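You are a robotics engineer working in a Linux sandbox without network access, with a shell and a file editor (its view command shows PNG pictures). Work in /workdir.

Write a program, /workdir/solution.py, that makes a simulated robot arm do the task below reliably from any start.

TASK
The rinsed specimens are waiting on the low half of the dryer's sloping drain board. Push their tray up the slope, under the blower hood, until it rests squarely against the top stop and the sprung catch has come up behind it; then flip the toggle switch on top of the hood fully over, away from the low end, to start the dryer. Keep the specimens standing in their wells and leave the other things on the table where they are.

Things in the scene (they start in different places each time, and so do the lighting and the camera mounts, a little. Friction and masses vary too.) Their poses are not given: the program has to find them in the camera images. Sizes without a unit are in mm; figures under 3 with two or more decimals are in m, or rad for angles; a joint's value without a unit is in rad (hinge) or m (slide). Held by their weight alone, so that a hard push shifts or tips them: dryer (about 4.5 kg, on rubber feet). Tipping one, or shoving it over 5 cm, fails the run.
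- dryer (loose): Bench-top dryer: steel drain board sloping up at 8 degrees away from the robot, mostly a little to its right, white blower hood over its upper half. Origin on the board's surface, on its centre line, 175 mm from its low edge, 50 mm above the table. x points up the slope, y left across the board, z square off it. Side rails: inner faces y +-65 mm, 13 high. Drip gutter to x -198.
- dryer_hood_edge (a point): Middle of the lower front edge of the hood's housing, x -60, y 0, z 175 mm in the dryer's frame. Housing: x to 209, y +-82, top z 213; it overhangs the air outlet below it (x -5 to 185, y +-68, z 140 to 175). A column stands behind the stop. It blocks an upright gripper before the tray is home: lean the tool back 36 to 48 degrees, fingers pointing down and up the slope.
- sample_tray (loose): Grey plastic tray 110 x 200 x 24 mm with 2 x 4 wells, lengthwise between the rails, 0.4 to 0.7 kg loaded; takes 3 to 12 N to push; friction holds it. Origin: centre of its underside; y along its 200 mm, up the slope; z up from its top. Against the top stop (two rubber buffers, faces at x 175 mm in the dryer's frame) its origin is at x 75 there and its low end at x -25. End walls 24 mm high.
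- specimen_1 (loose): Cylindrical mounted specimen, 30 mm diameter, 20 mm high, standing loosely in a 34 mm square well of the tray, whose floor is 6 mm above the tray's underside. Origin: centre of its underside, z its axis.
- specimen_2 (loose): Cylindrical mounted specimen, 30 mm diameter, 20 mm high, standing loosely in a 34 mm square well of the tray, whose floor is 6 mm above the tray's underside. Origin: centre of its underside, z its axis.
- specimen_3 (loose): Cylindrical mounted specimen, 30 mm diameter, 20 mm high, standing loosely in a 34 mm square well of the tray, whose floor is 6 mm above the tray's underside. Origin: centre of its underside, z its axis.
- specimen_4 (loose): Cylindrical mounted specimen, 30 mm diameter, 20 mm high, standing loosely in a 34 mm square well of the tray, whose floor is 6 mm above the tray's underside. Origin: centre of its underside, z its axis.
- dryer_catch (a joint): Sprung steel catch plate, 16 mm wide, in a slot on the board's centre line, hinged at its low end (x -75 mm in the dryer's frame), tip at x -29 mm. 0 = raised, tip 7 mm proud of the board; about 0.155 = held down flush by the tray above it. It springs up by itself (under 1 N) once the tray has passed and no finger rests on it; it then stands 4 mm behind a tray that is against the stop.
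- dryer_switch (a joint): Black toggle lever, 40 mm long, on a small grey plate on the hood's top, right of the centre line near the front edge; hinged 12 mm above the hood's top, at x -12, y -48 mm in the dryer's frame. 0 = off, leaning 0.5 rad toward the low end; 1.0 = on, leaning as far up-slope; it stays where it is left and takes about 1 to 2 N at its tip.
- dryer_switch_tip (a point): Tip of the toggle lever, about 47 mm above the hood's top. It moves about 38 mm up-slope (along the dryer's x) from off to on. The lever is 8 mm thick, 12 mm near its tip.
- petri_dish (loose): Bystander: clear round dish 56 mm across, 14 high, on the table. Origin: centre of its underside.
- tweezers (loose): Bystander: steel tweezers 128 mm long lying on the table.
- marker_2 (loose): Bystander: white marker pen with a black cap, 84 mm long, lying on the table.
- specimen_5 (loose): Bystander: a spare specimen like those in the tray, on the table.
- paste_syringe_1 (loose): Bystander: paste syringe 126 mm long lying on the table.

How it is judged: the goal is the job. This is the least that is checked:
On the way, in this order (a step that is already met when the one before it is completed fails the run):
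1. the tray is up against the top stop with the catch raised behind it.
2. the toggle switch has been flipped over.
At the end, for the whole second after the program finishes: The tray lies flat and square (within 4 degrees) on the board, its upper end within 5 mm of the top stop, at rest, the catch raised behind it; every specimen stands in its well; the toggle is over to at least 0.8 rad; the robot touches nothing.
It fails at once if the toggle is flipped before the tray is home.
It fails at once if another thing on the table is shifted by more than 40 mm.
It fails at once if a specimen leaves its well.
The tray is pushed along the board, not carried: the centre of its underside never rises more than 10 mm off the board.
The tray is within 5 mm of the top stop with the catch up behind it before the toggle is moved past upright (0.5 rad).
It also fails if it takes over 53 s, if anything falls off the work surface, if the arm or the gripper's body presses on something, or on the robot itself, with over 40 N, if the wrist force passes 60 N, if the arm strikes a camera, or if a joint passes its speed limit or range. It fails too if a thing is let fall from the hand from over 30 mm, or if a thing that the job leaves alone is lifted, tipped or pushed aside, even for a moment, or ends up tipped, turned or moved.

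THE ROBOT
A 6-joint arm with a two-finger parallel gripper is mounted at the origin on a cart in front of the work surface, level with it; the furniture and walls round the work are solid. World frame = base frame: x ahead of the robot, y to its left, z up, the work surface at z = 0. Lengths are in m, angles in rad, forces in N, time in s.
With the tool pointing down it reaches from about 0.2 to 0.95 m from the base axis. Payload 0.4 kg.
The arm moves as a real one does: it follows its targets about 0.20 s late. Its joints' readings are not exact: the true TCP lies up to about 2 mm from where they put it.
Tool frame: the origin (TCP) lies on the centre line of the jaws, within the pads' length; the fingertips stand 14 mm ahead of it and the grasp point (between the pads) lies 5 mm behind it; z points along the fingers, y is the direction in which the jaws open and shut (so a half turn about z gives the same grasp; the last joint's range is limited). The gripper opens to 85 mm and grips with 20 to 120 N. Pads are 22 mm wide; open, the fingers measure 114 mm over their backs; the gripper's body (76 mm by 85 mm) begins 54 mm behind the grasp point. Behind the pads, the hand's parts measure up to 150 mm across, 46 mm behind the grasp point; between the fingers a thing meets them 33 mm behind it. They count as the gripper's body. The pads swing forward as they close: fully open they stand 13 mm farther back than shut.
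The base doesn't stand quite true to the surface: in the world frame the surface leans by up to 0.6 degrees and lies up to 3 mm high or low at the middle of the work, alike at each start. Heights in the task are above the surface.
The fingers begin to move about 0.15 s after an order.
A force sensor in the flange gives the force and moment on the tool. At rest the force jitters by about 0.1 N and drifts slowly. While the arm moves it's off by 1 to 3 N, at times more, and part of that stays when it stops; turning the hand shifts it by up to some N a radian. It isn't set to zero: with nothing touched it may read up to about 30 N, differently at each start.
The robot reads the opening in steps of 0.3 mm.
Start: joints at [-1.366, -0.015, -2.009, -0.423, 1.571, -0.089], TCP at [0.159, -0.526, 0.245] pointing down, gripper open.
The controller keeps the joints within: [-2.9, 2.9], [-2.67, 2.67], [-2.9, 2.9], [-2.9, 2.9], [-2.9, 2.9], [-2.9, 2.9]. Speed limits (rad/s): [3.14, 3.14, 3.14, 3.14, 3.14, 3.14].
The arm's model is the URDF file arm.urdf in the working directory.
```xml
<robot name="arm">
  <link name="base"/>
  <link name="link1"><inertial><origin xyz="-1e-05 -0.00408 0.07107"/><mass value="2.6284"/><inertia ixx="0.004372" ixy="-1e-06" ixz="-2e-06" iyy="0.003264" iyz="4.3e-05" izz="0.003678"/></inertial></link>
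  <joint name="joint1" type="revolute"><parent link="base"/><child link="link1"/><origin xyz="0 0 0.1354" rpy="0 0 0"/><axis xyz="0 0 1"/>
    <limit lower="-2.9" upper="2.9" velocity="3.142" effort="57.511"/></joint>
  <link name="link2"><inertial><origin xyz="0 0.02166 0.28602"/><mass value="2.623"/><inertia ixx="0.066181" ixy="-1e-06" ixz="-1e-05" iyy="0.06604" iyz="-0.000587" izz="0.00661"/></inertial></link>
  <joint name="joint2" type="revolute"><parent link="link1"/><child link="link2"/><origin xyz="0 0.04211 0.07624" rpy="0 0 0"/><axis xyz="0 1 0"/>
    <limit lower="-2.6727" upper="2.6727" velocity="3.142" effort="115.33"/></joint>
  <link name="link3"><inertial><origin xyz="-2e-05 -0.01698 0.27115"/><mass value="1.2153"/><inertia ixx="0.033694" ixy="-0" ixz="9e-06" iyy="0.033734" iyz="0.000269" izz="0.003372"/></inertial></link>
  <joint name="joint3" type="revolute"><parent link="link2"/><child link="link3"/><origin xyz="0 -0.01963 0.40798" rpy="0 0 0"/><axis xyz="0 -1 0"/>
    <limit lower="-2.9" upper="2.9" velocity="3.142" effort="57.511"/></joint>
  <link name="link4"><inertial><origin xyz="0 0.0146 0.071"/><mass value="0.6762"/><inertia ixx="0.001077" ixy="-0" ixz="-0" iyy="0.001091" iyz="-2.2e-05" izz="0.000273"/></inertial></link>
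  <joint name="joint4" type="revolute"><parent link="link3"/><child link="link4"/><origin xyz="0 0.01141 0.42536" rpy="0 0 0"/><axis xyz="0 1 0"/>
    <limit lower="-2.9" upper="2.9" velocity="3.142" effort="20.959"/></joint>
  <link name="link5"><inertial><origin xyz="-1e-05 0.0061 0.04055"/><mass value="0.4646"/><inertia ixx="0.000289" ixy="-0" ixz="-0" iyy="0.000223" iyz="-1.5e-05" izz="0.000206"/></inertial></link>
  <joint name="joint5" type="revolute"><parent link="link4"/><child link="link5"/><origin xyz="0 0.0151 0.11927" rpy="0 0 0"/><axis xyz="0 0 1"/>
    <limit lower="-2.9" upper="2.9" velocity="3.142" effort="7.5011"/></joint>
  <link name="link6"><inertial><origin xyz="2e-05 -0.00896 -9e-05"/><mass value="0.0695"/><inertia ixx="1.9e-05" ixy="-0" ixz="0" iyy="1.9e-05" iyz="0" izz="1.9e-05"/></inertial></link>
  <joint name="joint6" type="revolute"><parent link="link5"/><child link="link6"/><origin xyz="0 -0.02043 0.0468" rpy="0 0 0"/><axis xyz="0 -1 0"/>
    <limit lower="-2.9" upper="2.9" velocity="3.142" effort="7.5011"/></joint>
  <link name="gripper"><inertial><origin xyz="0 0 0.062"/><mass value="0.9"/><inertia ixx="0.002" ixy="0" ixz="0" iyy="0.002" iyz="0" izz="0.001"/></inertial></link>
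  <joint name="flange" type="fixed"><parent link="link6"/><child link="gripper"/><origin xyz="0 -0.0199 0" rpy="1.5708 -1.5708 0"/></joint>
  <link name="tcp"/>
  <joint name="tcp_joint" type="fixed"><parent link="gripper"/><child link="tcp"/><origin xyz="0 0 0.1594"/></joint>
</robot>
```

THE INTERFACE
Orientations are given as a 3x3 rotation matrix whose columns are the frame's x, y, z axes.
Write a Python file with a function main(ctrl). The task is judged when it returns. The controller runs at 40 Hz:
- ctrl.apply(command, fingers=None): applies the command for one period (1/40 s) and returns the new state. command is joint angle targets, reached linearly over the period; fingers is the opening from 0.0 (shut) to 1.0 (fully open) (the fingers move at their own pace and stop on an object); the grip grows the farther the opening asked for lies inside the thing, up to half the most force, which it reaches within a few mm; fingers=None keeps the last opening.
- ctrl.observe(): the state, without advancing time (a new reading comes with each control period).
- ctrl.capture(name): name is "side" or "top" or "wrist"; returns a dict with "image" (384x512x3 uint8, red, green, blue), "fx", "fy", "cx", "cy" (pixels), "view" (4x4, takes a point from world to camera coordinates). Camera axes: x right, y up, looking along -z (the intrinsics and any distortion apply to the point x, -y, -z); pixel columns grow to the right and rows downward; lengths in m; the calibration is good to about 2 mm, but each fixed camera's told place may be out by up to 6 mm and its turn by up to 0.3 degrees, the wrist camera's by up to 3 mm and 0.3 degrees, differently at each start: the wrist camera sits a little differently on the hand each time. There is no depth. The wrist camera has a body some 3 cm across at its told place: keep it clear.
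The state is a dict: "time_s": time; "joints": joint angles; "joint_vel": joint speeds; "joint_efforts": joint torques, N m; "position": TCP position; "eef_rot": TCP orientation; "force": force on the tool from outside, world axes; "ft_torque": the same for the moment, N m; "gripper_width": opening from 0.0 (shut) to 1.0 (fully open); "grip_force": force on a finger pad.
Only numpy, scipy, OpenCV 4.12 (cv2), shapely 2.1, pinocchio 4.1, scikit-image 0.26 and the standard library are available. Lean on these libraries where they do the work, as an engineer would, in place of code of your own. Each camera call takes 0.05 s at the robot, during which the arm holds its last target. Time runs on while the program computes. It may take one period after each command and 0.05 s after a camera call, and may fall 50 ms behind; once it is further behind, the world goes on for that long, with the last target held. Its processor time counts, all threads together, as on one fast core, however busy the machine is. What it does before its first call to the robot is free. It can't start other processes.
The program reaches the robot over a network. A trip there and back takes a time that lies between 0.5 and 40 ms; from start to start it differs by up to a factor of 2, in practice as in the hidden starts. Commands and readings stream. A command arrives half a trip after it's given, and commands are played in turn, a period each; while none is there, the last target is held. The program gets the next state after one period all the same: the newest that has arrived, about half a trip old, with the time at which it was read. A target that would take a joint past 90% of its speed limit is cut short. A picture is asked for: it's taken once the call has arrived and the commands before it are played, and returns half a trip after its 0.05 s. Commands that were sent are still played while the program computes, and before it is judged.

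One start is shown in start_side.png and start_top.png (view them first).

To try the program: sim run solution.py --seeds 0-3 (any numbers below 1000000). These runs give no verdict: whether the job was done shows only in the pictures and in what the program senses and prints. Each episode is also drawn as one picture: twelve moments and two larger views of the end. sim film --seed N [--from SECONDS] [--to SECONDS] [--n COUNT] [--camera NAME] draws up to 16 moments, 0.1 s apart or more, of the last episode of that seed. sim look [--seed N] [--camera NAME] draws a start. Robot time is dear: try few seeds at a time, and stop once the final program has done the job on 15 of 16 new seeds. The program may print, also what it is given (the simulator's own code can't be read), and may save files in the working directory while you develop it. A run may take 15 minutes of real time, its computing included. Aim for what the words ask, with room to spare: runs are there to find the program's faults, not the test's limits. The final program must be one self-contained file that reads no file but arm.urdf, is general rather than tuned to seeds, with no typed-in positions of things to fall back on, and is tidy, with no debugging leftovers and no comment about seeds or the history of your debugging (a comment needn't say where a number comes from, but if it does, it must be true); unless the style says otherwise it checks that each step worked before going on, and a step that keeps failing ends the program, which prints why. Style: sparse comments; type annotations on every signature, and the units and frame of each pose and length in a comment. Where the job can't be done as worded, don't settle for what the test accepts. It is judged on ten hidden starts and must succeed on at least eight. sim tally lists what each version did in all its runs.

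View /workdir/start_side.png

View /workdir/start_top.png

```bash
cd /workdir; ls -la; sim --help; sim run --help; sim look --help; sim film --help; nproc; python -V
```

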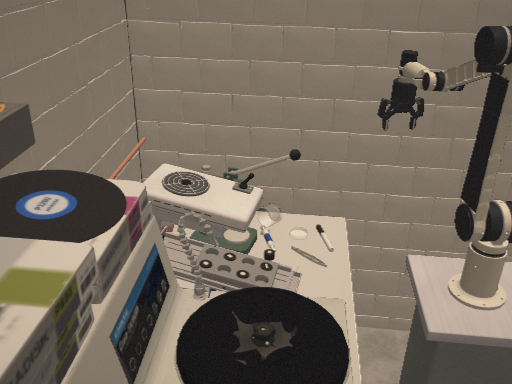

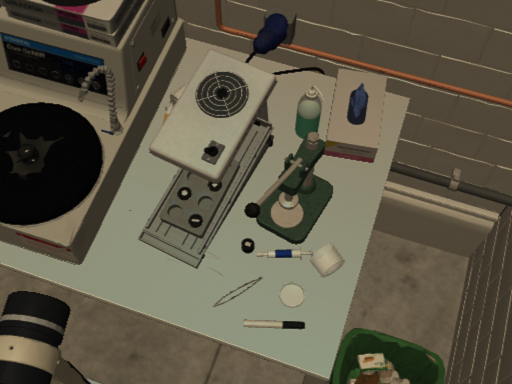

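```text
total 564
drwxr-xr-x  3 agent agent   4096 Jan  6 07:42 .
drwxr-xr-x 23 root  root    4096 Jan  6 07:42 ..
-rw-r--r--  1 agent agent   3029 Jan  1  1970 arm.urdf
drwxr-xr-x  2 agent agent   4096 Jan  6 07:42 pics
-rw-r--r--  1 agent agent 292252 Jan  1  1970 start_side.png
-rw-r--r--  1 agent agent 262759 Jan  1  1970 start_top.png
usage: sim [-h] {run,look,film,tally} ...

positional arguments:
  {run,look,film,tally}

options:
  -h, --help            show this help message and exit
usage: sim run [-h] [--seeds SEEDS] [--film] program

positional arguments:
  program

options:
  -h, --help     show this help message and exit
  --seeds SEEDS
  --film
usage: sim look [-h] [--seed SEED] [--camera CAMERA]

options:
  -h, --help       show this help message and exit
  --seed SEED
  --camera CAMERA
usage: sim film [-h] [--seed SEED] [--from START] [--to STOP] [--n N]
                [--camera CAMERA]

options:
  -h, --help       show this help message and exit
  --seed SEED
  --from START
  --to STOP
  --n N
  --camera CAMERA
4
Python 3.13.15
```

```bash
cd /workdir; for s in 1 2 3 4 5 6; do sim look --seed $s --camera top; done; sim look --seed 1 --camera wrist; sim look --seed 1; ls pics; cat arm.urdf | head -5; python -c "import matplotlib; print('mpl')"
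```

```text
picture: /workdir/pics/look_1.png
picture: /workdir/pics/look_2.png
picture: /workdir/pics/look_3.png
picture: /workdir/pics/look_4.png
picture: /workdir/pics/look_5.png
picture: /workdir/pics/look_6.png
picture: /workdir/pics/look_7.png
picture: /workdir/pics/look_8.png
look_1.png
look_2.png
look_3.png
look_4.png
look_5.png
look_6.png
look_7.png
look_8.png
<robot name="arm">
  <link name="base"/>
  <link name="link1"><inertial><origin xyz="-1e-05 -0.00408 0.07107"/><mass value="2.6284"/><inertia ixx="0.004372" ixy="-1e-06" ixz="-2e-06" iyy="0.003264" iyz="4.3e-05" izz="0.003678"/></inertial></link>
  <joint name="joint1" type="revolute"><parent link="base"/><child link="link1"/><origin xyz="0 0 0.1354" rpy="0 0 0"/><axis xyz="0 0 1"/>
    <limit lower="-2.9" upper="2.9" velocity="3.142" effort="57.511"/></joint>
Traceback (most recent call last):
  File "<string>", line 1, in <module>
    import matplotlib; print('mpl')
    ^^^^^^^^^^^^^^^^^
ModuleNotFoundError: No module named 'matplotlib'
```

```bash
cd /workdir; python -c "
import cv2,numpy as np
I=[cv2.imread(f'pics/look_{i}.png') for i in range(1,9)]
print([i.shape for i in I])
cv2.imwrite('m.png',np.vstack([np.hstack(I[0:3]),np.hstack(I[3:6])]))"
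```

View /workdir/m.png

View /workdir/pics/look_7.png

View /workdir/pics/look_8.png

```text
[(384, 512, 3), (384, 512, 3), (384, 512, 3), (384, 512, 3), (384, 512, 3), (384, 512, 3), (384, 512, 3), (384, 512, 3)]
```

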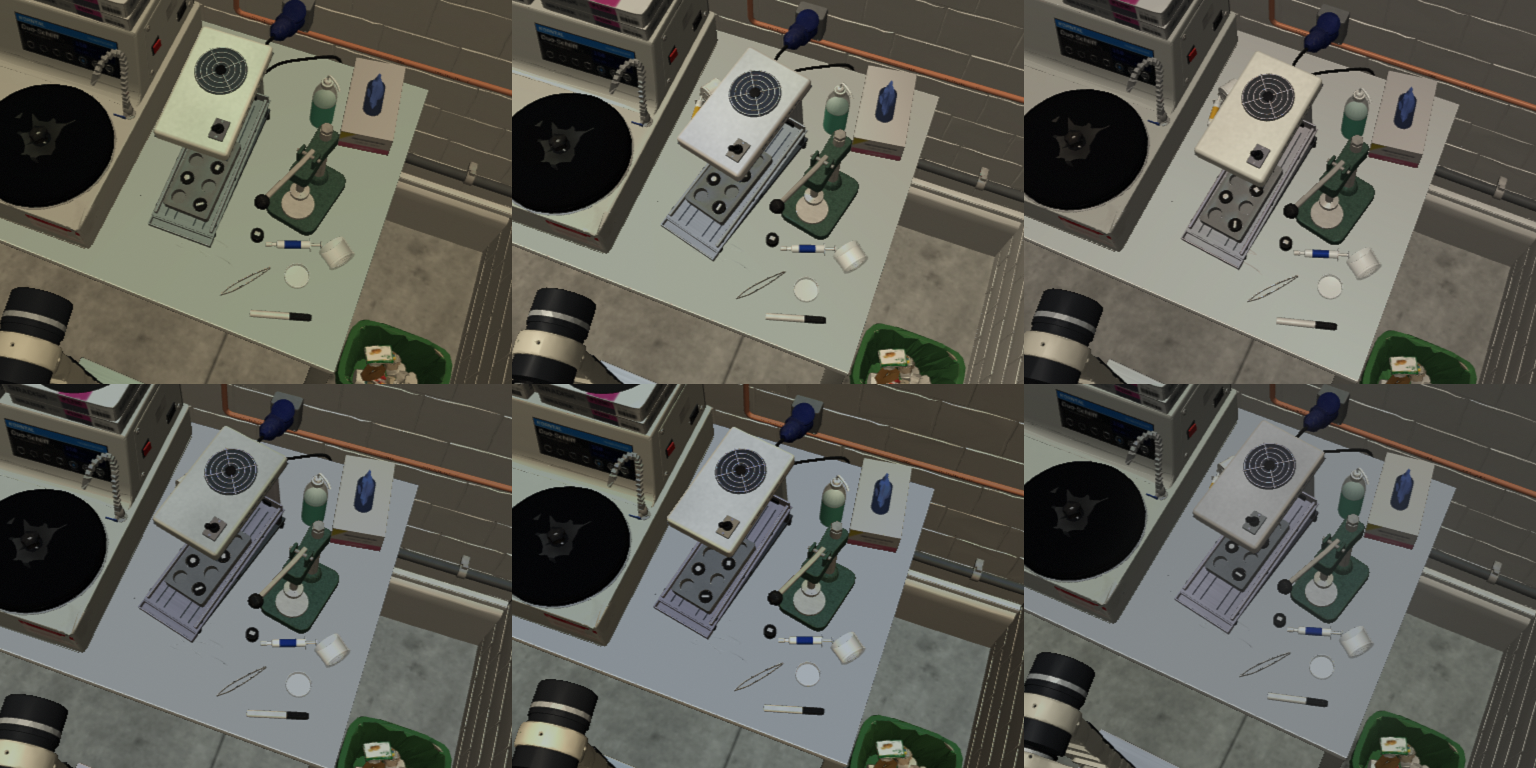

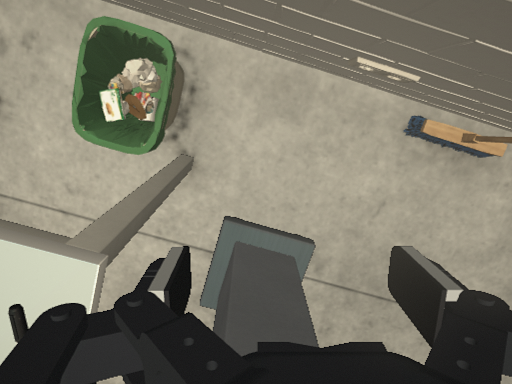

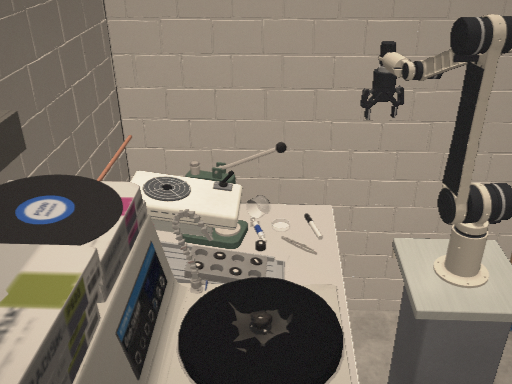

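```bash
cd /workdir; mkdir -p d; cat > cap.py <<'E'
import pickle, time, numpy as np
def main(ctrl):
    s=ctrl.observe()
    d={n:ctrl.capture(n) for n in ("top","side","wrist")}
    d['s']=s
    np.set_printoptions(precision=4,suppress=True)
    print(s)
    for n in ("top","side","wrist"):
        print(n,{k:v for k,v in d[n].items() if k not in('image','view')}); print(np.linalg.inv(d[n]['view']))
    T=np.eye(4);T[:3,:3]=s['eef_rot'];T[:3,3]=s['position']
    print(np.linalg.inv(T)@np.linalg.inv(d['wrist']['view']))
    pickle.dump(d,open(f'd/cap_{time.time_ns()}.pkl','wb'))
E
sim run cap.py --seeds 1-2; ls d
```

```text
seed 1: ran (1.47 s)
  peaks (forces smoothed over 0.04 s; joint_speed as a share of its limit): {'wrist_N': 0.03, 'joint_speed': 0.0}
  printed:
    {'time_s': 0.0, 'joints': array([-1.3679, -0.015 , -2.0122, -0.4189,  1.5681, -0.0892]), 'joint_vel': array([-0.0002, -0.0002, -0.0013,  0.0002,  0.0021,  0.0012]), 'joint_efforts': array([  0.0474, -16.87  ,  13.5686,  -2.8109,   0.0077,   0.0043]), 'position': array([ 0.1574, -0.5248,  0.2427]), 'eef_rot': array([[ 0.288 , -0.9576, -0.0041],
           [-0.9576, -0.288 ,  0.0067],
           [-0.0076,  0.002 , -1.    ]]), 'force': array([  2.1548, -14.1793,  -6.3745]), 'ft_torque': array([ 0.0397, -0.0055,  0.0395]), 'grip_force': 0.0, 'gripper_width': 1.0014754098360654}
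    top {'fx': 637.519259781017, 'fy': 637.519259781017, 'cx': 245.73083494466272, 'cy': 196.46520388182367}
    [[ 0.3725  0.8315 -0.4121  0.001 ]
     [-0.928   0.3296 -0.1736 -0.2776]
     [-0.0085  0.4471  0.8945  1.3477]
     [ 0.      0.      0.      1.    ]]
    side {'fx': 506.06832874677883, 'fy': 506.06832874677883, 'cx': 256.7325389258834, 'cy': 196.54785056745422}
    [[-0.9986  0.0204 -0.0487  0.4803]
     [-0.0525 -0.4801  0.8756  1.1181]
     [-0.0055  0.877   0.4805  0.832 ]
     [ 0.      0.      0.      1.    ]]
    wrist {'fx': 329.494167742301, 'fy': 329.494167742301, 'cx': 249.1920436020291, 'cy': 193.29099203613862}
    [[-0.9573  0.278   0.0794  0.1965]
     [-0.2892 -0.9229 -0.2543 -0.5825]
     [ 0.0026 -0.2664  0.9639  0.3716]
     [ 0.      0.      0.      1.    ]]
    [[ 0.0012  0.9659  0.259   0.0655]
     [ 1.     -0.001  -0.0009 -0.0205]
     [-0.0006  0.259  -0.9659 -0.1295]
     [ 0.      0.      0.      1.    ]]
seed 2: ran (1.47 s)
  peaks (forces smoothed over 0.04 s; joint_speed as a share of its limit): {'wrist_N': 0.03, 'joint_speed': 0.0}
  printed:
    {'time_s': 0.0, 'joints': array([-1.3679, -0.015 , -2.0122, -0.4189,  1.5681, -0.0892]), 'joint_vel': array([-0.0004, -0.0013,  0.0011,  0.0008,  0.0013, -0.0015]), 'joint_efforts': array([  0.0464, -16.874 ,  13.5662,  -2.8117,   0.003 ,  -0.0033]), 'position': array([ 0.1574, -0.5248,  0.2427]), 'eef_rot': array([[ 0.288 , -0.9576, -0.0041],
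           [-0.9576, -0.288 ,  0.0067],
           [-0.0076,  0.002 , -1.    ]]), 'force': array([ -0.5815,  -5.3123, -21.234 ]), 'ft_torque': array([ 0.1062, -0.3227,  0.0792]), 'grip_force': 0.0, 'gripper_width': 1.0014754098360654}
    top {'fx': 637.519259781017, 'fy': 637.519259781017, 'cx': 245.73083494466272, 'cy': 196.46520388182367}
    [[ 0.3687  0.8271 -0.4242 -0.0127]
     [-0.9295  0.3229 -0.1783 -0.285 ]
     [-0.0105  0.4601  0.8878  1.3766]
     [ 0.      0.      0.      1.    ]]
    side {'fx': 506.06832874677883, 'fy': 506.06832874677883, 'cx': 256.7325389258834, 'cy': 196.54785056745422}
    [[-0.9976  0.0136 -0.0674  0.4854]
     [-0.0656 -0.4801  0.8748  1.113 ]
     [-0.0204  0.8771  0.4798  0.8271]
     [ 0.      0.      0.      1.    ]]
    wrist {'fx': 329.494167742301, 'fy': 329.494167742301, 'cx': 249.1920436020291, 'cy': 193.29099203613862}
    [[-0.9573  0.278   0.0794  0.1965]
     [-0.2892 -0.9229 -0.2543 -0.5825]
     [ 0.0026 -0.2664  0.9639  0.3716]
     [ 0.      0.      0.      1.    ]]
    [[ 0.0012  0.9659  0.259   0.0655]
     [ 1.     -0.001  -0.0009 -0.0205]
     [-0.0006  0.259  -0.9659 -0.1295]
     [ 0.      0.      0.      1.    ]]
2 run
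cap_1799221485511713093.pkl
cap_1799221485526707852.pkl
```

```bash
cd /workdir; python -c "
import cv2,numpy as np,pickle,glob
f=sorted(glob.glob('d/cap*'))
for i,g in enumerate(f):
  d=pickle.load(open(g,'rb'))
  cv2.imwrite(f't{i}.png',cv2.resize(d['top']['image'][0:280,120:380,::-1],None,fx=4,fy=4,interpolation=cv2.INTER_CUBIC))
  cv2.imwrite(f's{i}.png',cv2.resize(d['side']['image'][110:330,90:380,::-1],None,fx=4,fy=4,interpolation=cv2.INTER_CUBIC))
"
```

View /workdir/t1.png

View /workdir/s1.png

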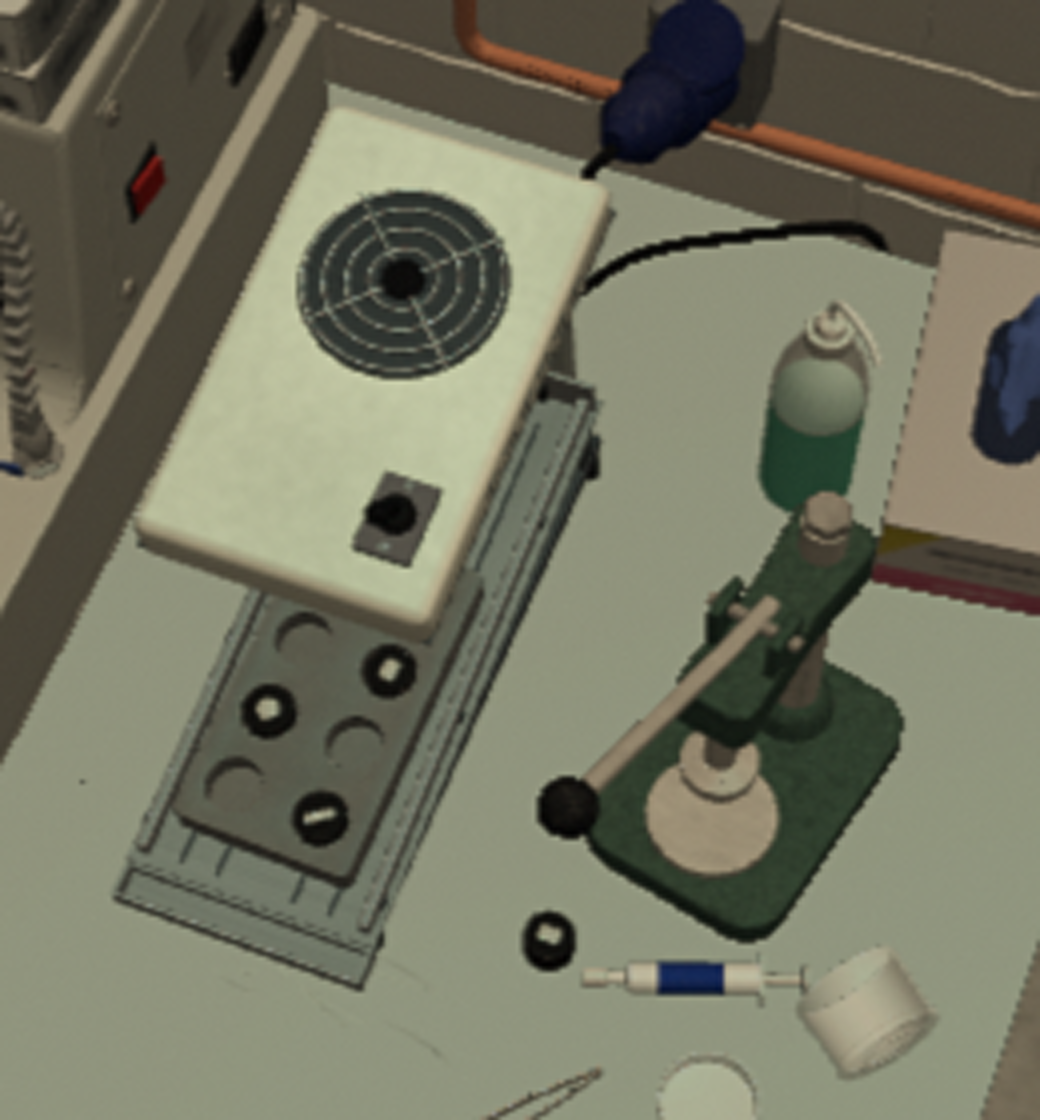

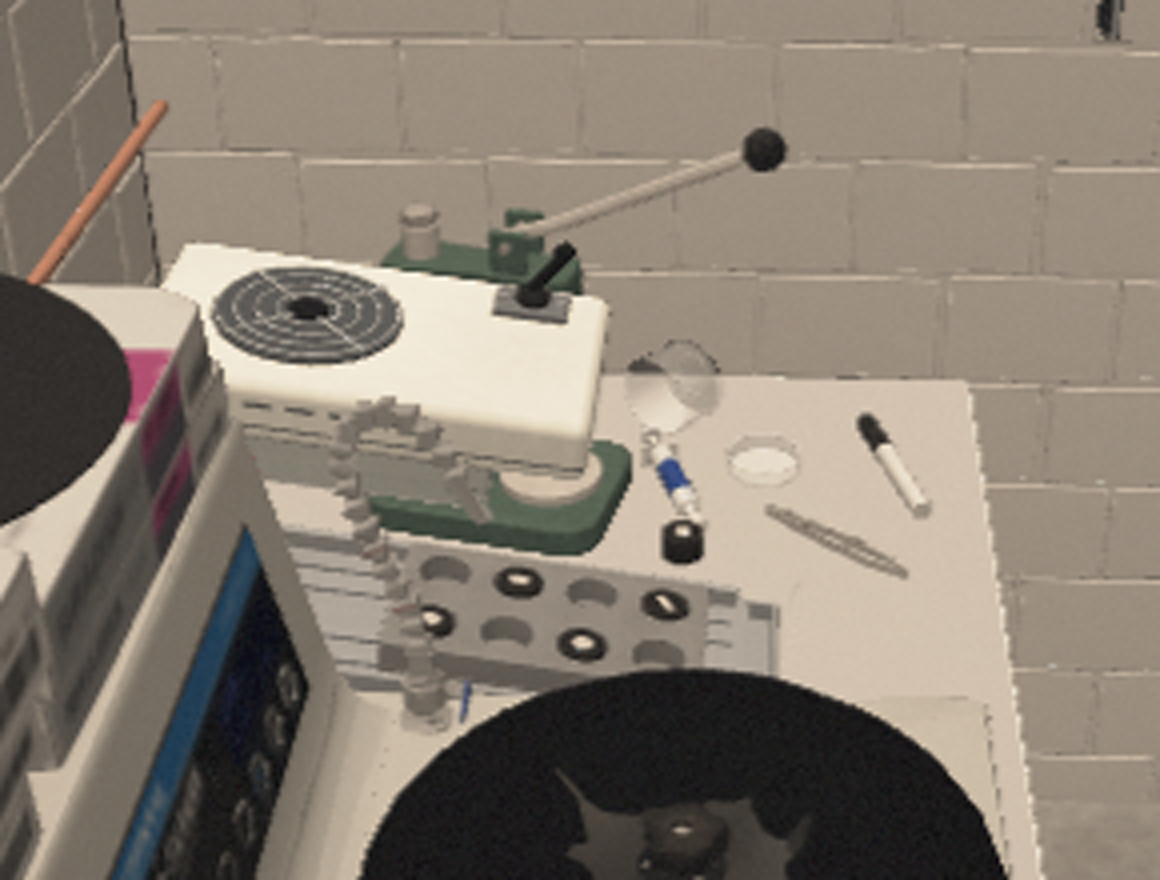

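```bash
cd /workdir; cat > u.py <<'E'
import cv2,numpy as np,pickle,glob
np.set_printoptions(precision=4,suppress=True,linewidth=150)
def ray(c,uv):
    T=np.linalg.inv(c['view']); d=T[:3,:3]@np.array([(uv[0]-c['cx'])/c['fx'],-(uv[1]-c['cy'])/c['fy'],-1]); return T[:3,3],d/np.linalg.norm(d)
def tri(*a):
    A=0;b=0
    for c,uv in a:
        o,d=ray(c,uv);M=np.eye(3)-np.outer(d,d);A=A+M;b=b+M@o
    return np.linalg.solve(A,b)
def onz(c,uv,z):
    o,d=ray(c,uv);return o+d*(z-o[2])/d[2]
E
python -c "
from u import *
d=pickle.load(open(sorted(glob.glob('d/cap*'))[1],'rb'))
t=lambda x,y:(d['top'],((x+.5)/4-.5+120,(y+.5)/4-.5))
s=lambda x,y:(d['side'],((x+.5)/4-.5+90,(y+.5)/4-.5+110))
for n,a,b in [('ball',t(568,806),s(764,149)),('grille',t(402,279),s(308,307)),('sw',t(396,517),s(532,300)),('hoodFL',t(138,520),s(590,438)),('hoodFR',t(437,620),s(607,300)),('hoodBR',t(608,188),s(188,243)),('spec',t(320,816),s(665,602)),('spec2',t(268,709),s(582,642)),('spec3',t(390,669),s(519,580)),('sp5',t(549,935),s(682,530)),('col',t(827,512),s(419,212))]: print(n,tri(a,b))
print(onz(*t(116,897),.025),onz(*t(362,988),.025))
for uv in [(90,248),(0,215),(185,40),(340,370),(428,90),(100,140)]: print(uv,onz(d['top'],uv,0))
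print(tri((d['top'],(39,135)),(d['side'],(260,318))))
"
```

```text
ball [ 0.4834 -0.1065  0.3087]
grille [0.7455 0.0871 0.2869]
sw [0.6207 0.0383 0.2691]
hoodFL [0.5777 0.1648 0.2512]
hoodFR [0.5803 0.0009 0.2517]
hoodBR [0.8375 0.0086 0.289 ]
spec [0.5401 0.0605 0.0645]
spec2 [0.5885 0.1136 0.071 ]
spec3 [0.6345 0.0577 0.0769]
sp5 [ 0.5357 -0.0794  0.0261]
col [ 0.7238 -0.1571  0.2353]
[0.4643 0.1584 0.025 ] [0.4649 0.0064 0.025 ]
(90, 248) [0.3695 0.2647 0.    ]
(0, 215) [0.3652 0.5    0.    ]
(185, 40) [0.9993 0.3119 0.    ]
(340, 370) [ 0.32   -0.3483  0.    ]
(428, 90) [ 1.0786 -0.3377  0.    ]
(100, 140) [0.634 0.378 0.   ]
[0.5116 0.413  0.1898]
```

```bash
cd /workdir; python -c "
from u import *
import pinocchio as pin
d=pickle.load(open(sorted(glob.glob('d/cap*'))[1],'rb'))
im=cv2.resize(d['side']['image'][10:150,340:512,::-1],None,fx=7,fy=7,interpolation=cv2.INTER_CUBIC)
m=pin.buildModelFromUrdf('arm.urdf');D=m.createData();pin.framesForwardKinematics(m,D,d['s']['joints'])
c=d['side']
def pr(p):
    q=c['view']@np.r_[p,1];return np.array([c['fx']*q[0]/-q[2]+c['cx'],c['fy']*q[1]/q[2]+c['cy']]),-q[2]
for p in [D.oMi[i].translation for i in range(3,7)]+[d['s']['position'],np.linalg.inv(d['wrist']['view'])[:3,3]]:
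    uv,z=pr(p);print(p,uv,z,'mm/px',z/c['fx']/7*1e3);cv2.circle(im,tuple(((uv-[340,10]+.5)*7).astype(int)),4,(0,0,255),-1)
print(D.oMf[m.getFrameId('tcp')])
cv2.imwrite('a.png',im)
"
```

View /workdir/a.png

```text
[0.0208 0.0105 0.6196] [506.622  34.472] 1.0494715082068817 mm/px 0.29625347538282587
[ 0.11   -0.3665  0.4437] [411.7684  70.8705] 1.468487795383616 mm/px 0.41453684977401045
[ 0.1488 -0.4803  0.4428] [391.1373  61.4195] 1.5704288472580386 mm/px 0.4433136109016934
[ 0.1582 -0.526   0.422 ] [384.8241  64.4041] 1.6208847465248302 mm/px 0.4575567184033848
[ 0.1574 -0.5248  0.2427] [378.929  117.8129] 1.70594914464137 mm/px 0.4815693984774068
[ 0.1965 -0.5825  0.3716] [368.6757  75.1418] 1.696437710040856 mm/px 0.478884432249888
  R =
   0.287953   -0.957636 -0.00413156
  -0.957614   -0.287976  0.00672438
 -0.0076293  0.00202013   -0.999969
  p =  0.157428 -0.524766  0.242703
```

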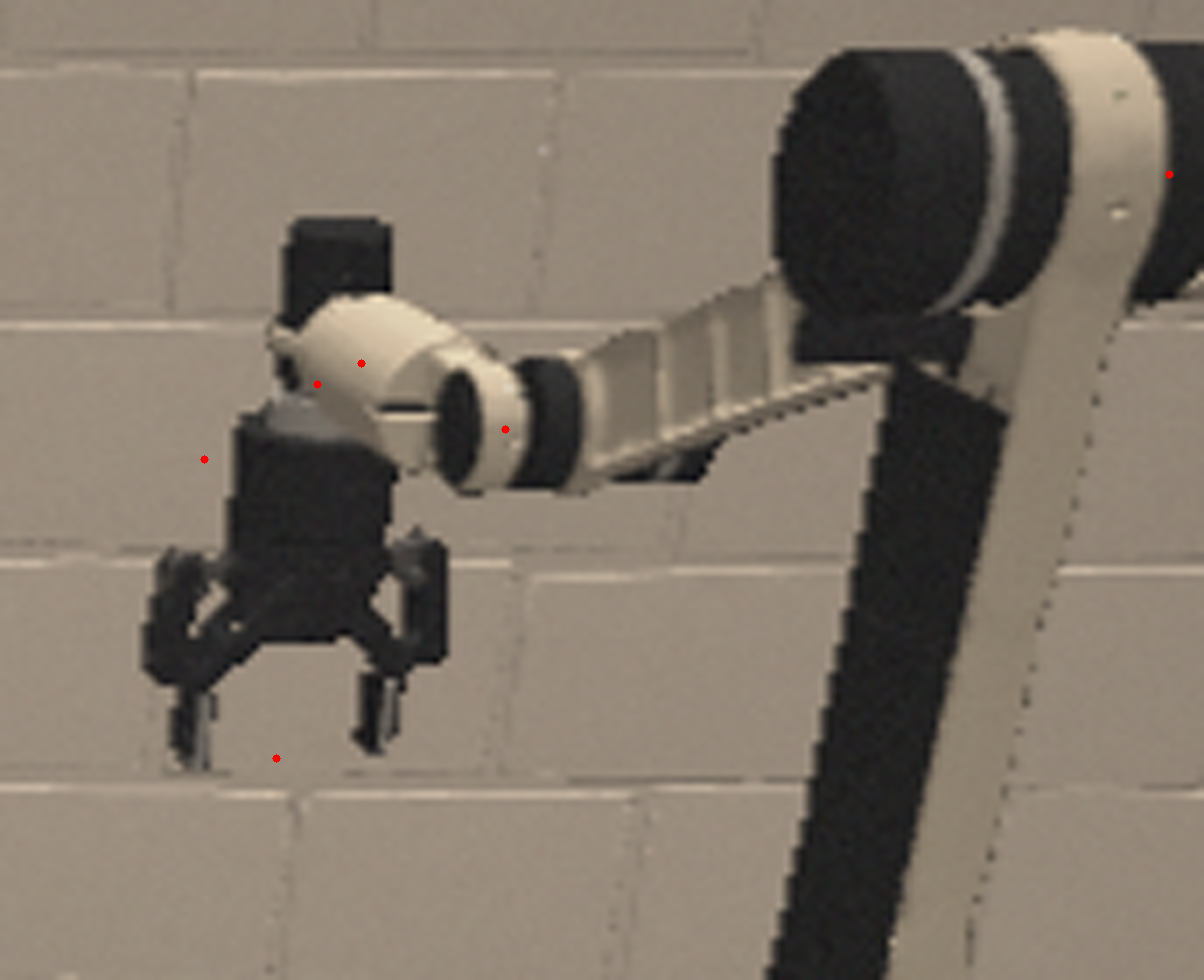

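```bash
cd /workdir; cat > lib0.py <<'E'
from __future__ import annotations
from typing import Any, Callable
import cv2, numpy as np, pinocchio as pin
from scipy.ndimage import map_coordinates
from scipy.spatial.transform import Rotation
Array=np.ndarray
DT=1/40
SLOPE=np.radians(8)
def pose(p,R):
    T=np.eye(4);T[:3,:3]=R;T[:3,3]=p;return T
def dryer_pose(x,y,yaw,z=0.05):
    return pose([x,y,z],Rotation.from_euler('ZY',[yaw,-SLOPE]).as_matrix())
def tf(T,p): return np.asarray(p)@T[:3,:3].T+T[:3,3]
def project(c,p):
    q=tf(c['view'],p)
    return np.stack([c['cx']-c['fx']*q[...,0]/q[...,2],c['cy']+c['fy']*q[...,1]/q[...,2]],-1)
def sample(c,p):
    uv=project(c,p)
    g=c['image'].astype(np.float32).mean(2)
    return map_coordinates(g,[uv[...,1],uv[...,0]],order=1,mode='nearest')
GR=np.array([.115,0,.213])
def coarse(c):
    st=.003
    xs=np.arange(.3,1.1,st);ys=np.arange(-.45,.45,st)
    X,Y=np.meshgrid(xs,ys,indexing='ij')
    z=tf(dryer_pose(0,0,0),GR)[2]
    im=sample(c,np.stack([X,Y,np.full_like(X,z)],-1))
    n=25
    r=np.hypot(*np.mgrid[-n:n+1,-n:n+1])*st
    sc=cv2.matchTemplate(im,(r>.054).astype(np.float32),cv2.TM_CCOEFF_NORMED,mask=(r<.074).astype(np.float32))
    sc=np.nan_to_num(sc,posinf=0,neginf=0)
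    i,j=np.unravel_index(sc.argmax(),sc.shape)
    g=np.array([xs[i+n],ys[j+n]])
    A,B=np.meshgrid(np.arange(-.052,.05,.002),np.arange(-.075,.075,.002))
    P=np.stack([A,B,np.full_like(A,.213)],-1)
    t=~((abs(A+.012)<.023)&(abs(B+.048)<.016))
    best=[]
    for yaw in np.radians(np.arange(-60,60,1.)):
        o=g-tf(dryer_pose(0,0,yaw),GR)[:2]
        best.append((np.corrcoef(sample(c,tf(dryer_pose(*o,yaw),P)).ravel(),t.ravel())[0,1],*o,yaw))
    b=max(best);print('coarse',sc.max(),np.round(b,4));return b[1:]
def lean(l):
    s,c=np.sin(l),np.cos(l)
    return np.array([[c,0,s],[0,-1,0],[s,0,-c]])
class Arm:
    def __init__(s,ctrl):
        s.m=pin.buildModelFromUrdf('arm.urdf');s.d=s.m.createData();s.f=s.m.getFrameId('tcp')
        s.ctrl=ctrl;s.st=ctrl.observe();s.q=np.array(s.st['joints'])
    def fk(s,q):
        pin.framesForwardKinematics(s.m,s.d,q);return s.d.oMf[s.f].homogeneous.copy()
    def ik(s,T,q):
        G=pin.SE3(T)
        for _ in range(100):
            e=pin.log6(pin.SE3(s.fk(q)).actInv(G)).vector
            if np.linalg.norm(e)<1e-6: return q
            J=pin.computeFrameJacobian(s.m,s.d,q,s.f)
            dq=np.linalg.solve(J.T@J+1e-6*np.eye(6),J.T@e)
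            q=q+dq*min(1,.3/abs(dq).max())
        raise RuntimeError('ik')
    def go(s,T,t,f=None):
        q0=s.q;q1=s.ik(T,q0);n=int(t/DT)
        for k in range(1,n+1):
            u=k/n;u=u**3*(10-15*u+6*u*u);s.q=q0+(q1-q0)*u;s.st=s.ctrl.apply(s.q,f)
    def hold(s,t,f=None):
        for _ in range(int(t/DT)): s.st=s.ctrl.apply(s.q,f)
E
python -c "
from u import *
from lib0 import *
for g in sorted(glob.glob('d/cap*')):
    d=pickle.load(open(g,'rb'));b=coarse(d['top'])
class C:
    def observe(s): return d['s']
a=Arm(C());D=dryer_pose(*b);q=a.q
T=a.fk(q);T[2,3]=.45;q=a.ik(T,q);print(q)
for p,l in [((-.10,0,.40),10),((-.17,0,.30),15),((-.19,0,.10),28),((-.17,0,.025),28),((-.041,0,.022),46),((-.06,-.048,.26),0)]:
    q=a.ik(D@pose(p,lean(np.radians(l))),q);a.fk(q);print(q,a.d.oMi[4].translation,a.d.oMi[3].translation)
"
cat lib0.py - > ex1.py <<'E'
import pickle,time
def main(ctrl):
    np.set_printoptions(precision=4,suppress=True)
    a=Arm(ctrl);out={'top':ctrl.capture('top'),'side':ctrl.capture('side')}
    b=coarse(out['top']);D=dryer_pose(*b);out['b']=b
    T=a.fk(a.q);T[2,3]=.45;a.go(T,1.2)
    for i,(p,l,t) in enumerate([((-.08,0,.36),15,2.5),((-.19,0,.30),25,1.2),((-.21,0,.12),28,1.5)]):
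        T=D@pose(p,lean(np.radians(l)));a.go(T,t);a.hold(.6)
        print(a.q-a.st['joints'],T[:3,3]-a.st['position'],a.st['force'])
        out[f'w{i}']=ctrl.capture('wrist')
    a.hold(1,.52);out['w3']=ctrl.capture('wrist');out['s']=a.st
    pickle.dump(out,open(f'd/ex_{time.time_ns()}.pkl','wb'))
E
```

```text
coarse 0.8370394 [ 0.8319  0.6623  0.0534 -0.2443]
coarse 0.84606606 [0.918  0.6658 0.09   0.    ]
[-1.3679 -0.1053 -1.5971  0.0865  1.5681 -0.0892]
[ 0.0906 -0.316  -1.9536 -0.3798  1.5428  0.0862] [0.2934 0.0607 0.571 ] [-0.1283  0.0109  0.5994]
[ 0.1074 -0.4286 -2.3348 -0.7348  1.5289  0.0989] [0.2271 0.0586 0.4427] [-0.171   0.0042  0.5827]
[ 0.1169  0.3036 -2.606  -1.9639  1.5022  0.0947] [0.2143 0.0593 0.187 ] [0.1185 0.0366 0.601 ]
[ 0.1077  0.6324 -2.4898 -2.1769  1.5075  0.0873] [0.2443 0.0605 0.1154] [0.2373 0.0483 0.5407]
[ 0.0884  0.8812 -2.133  -2.384   1.4993  0.052 ] [0.3644 0.0663 0.0493] [0.3115 0.0502 0.4712]
[-0.0129 -0.0551 -1.9743 -0.488   1.5726 -0.0128] [0.3777 0.029  0.4738] [-0.0222  0.0228  0.619 ]
```

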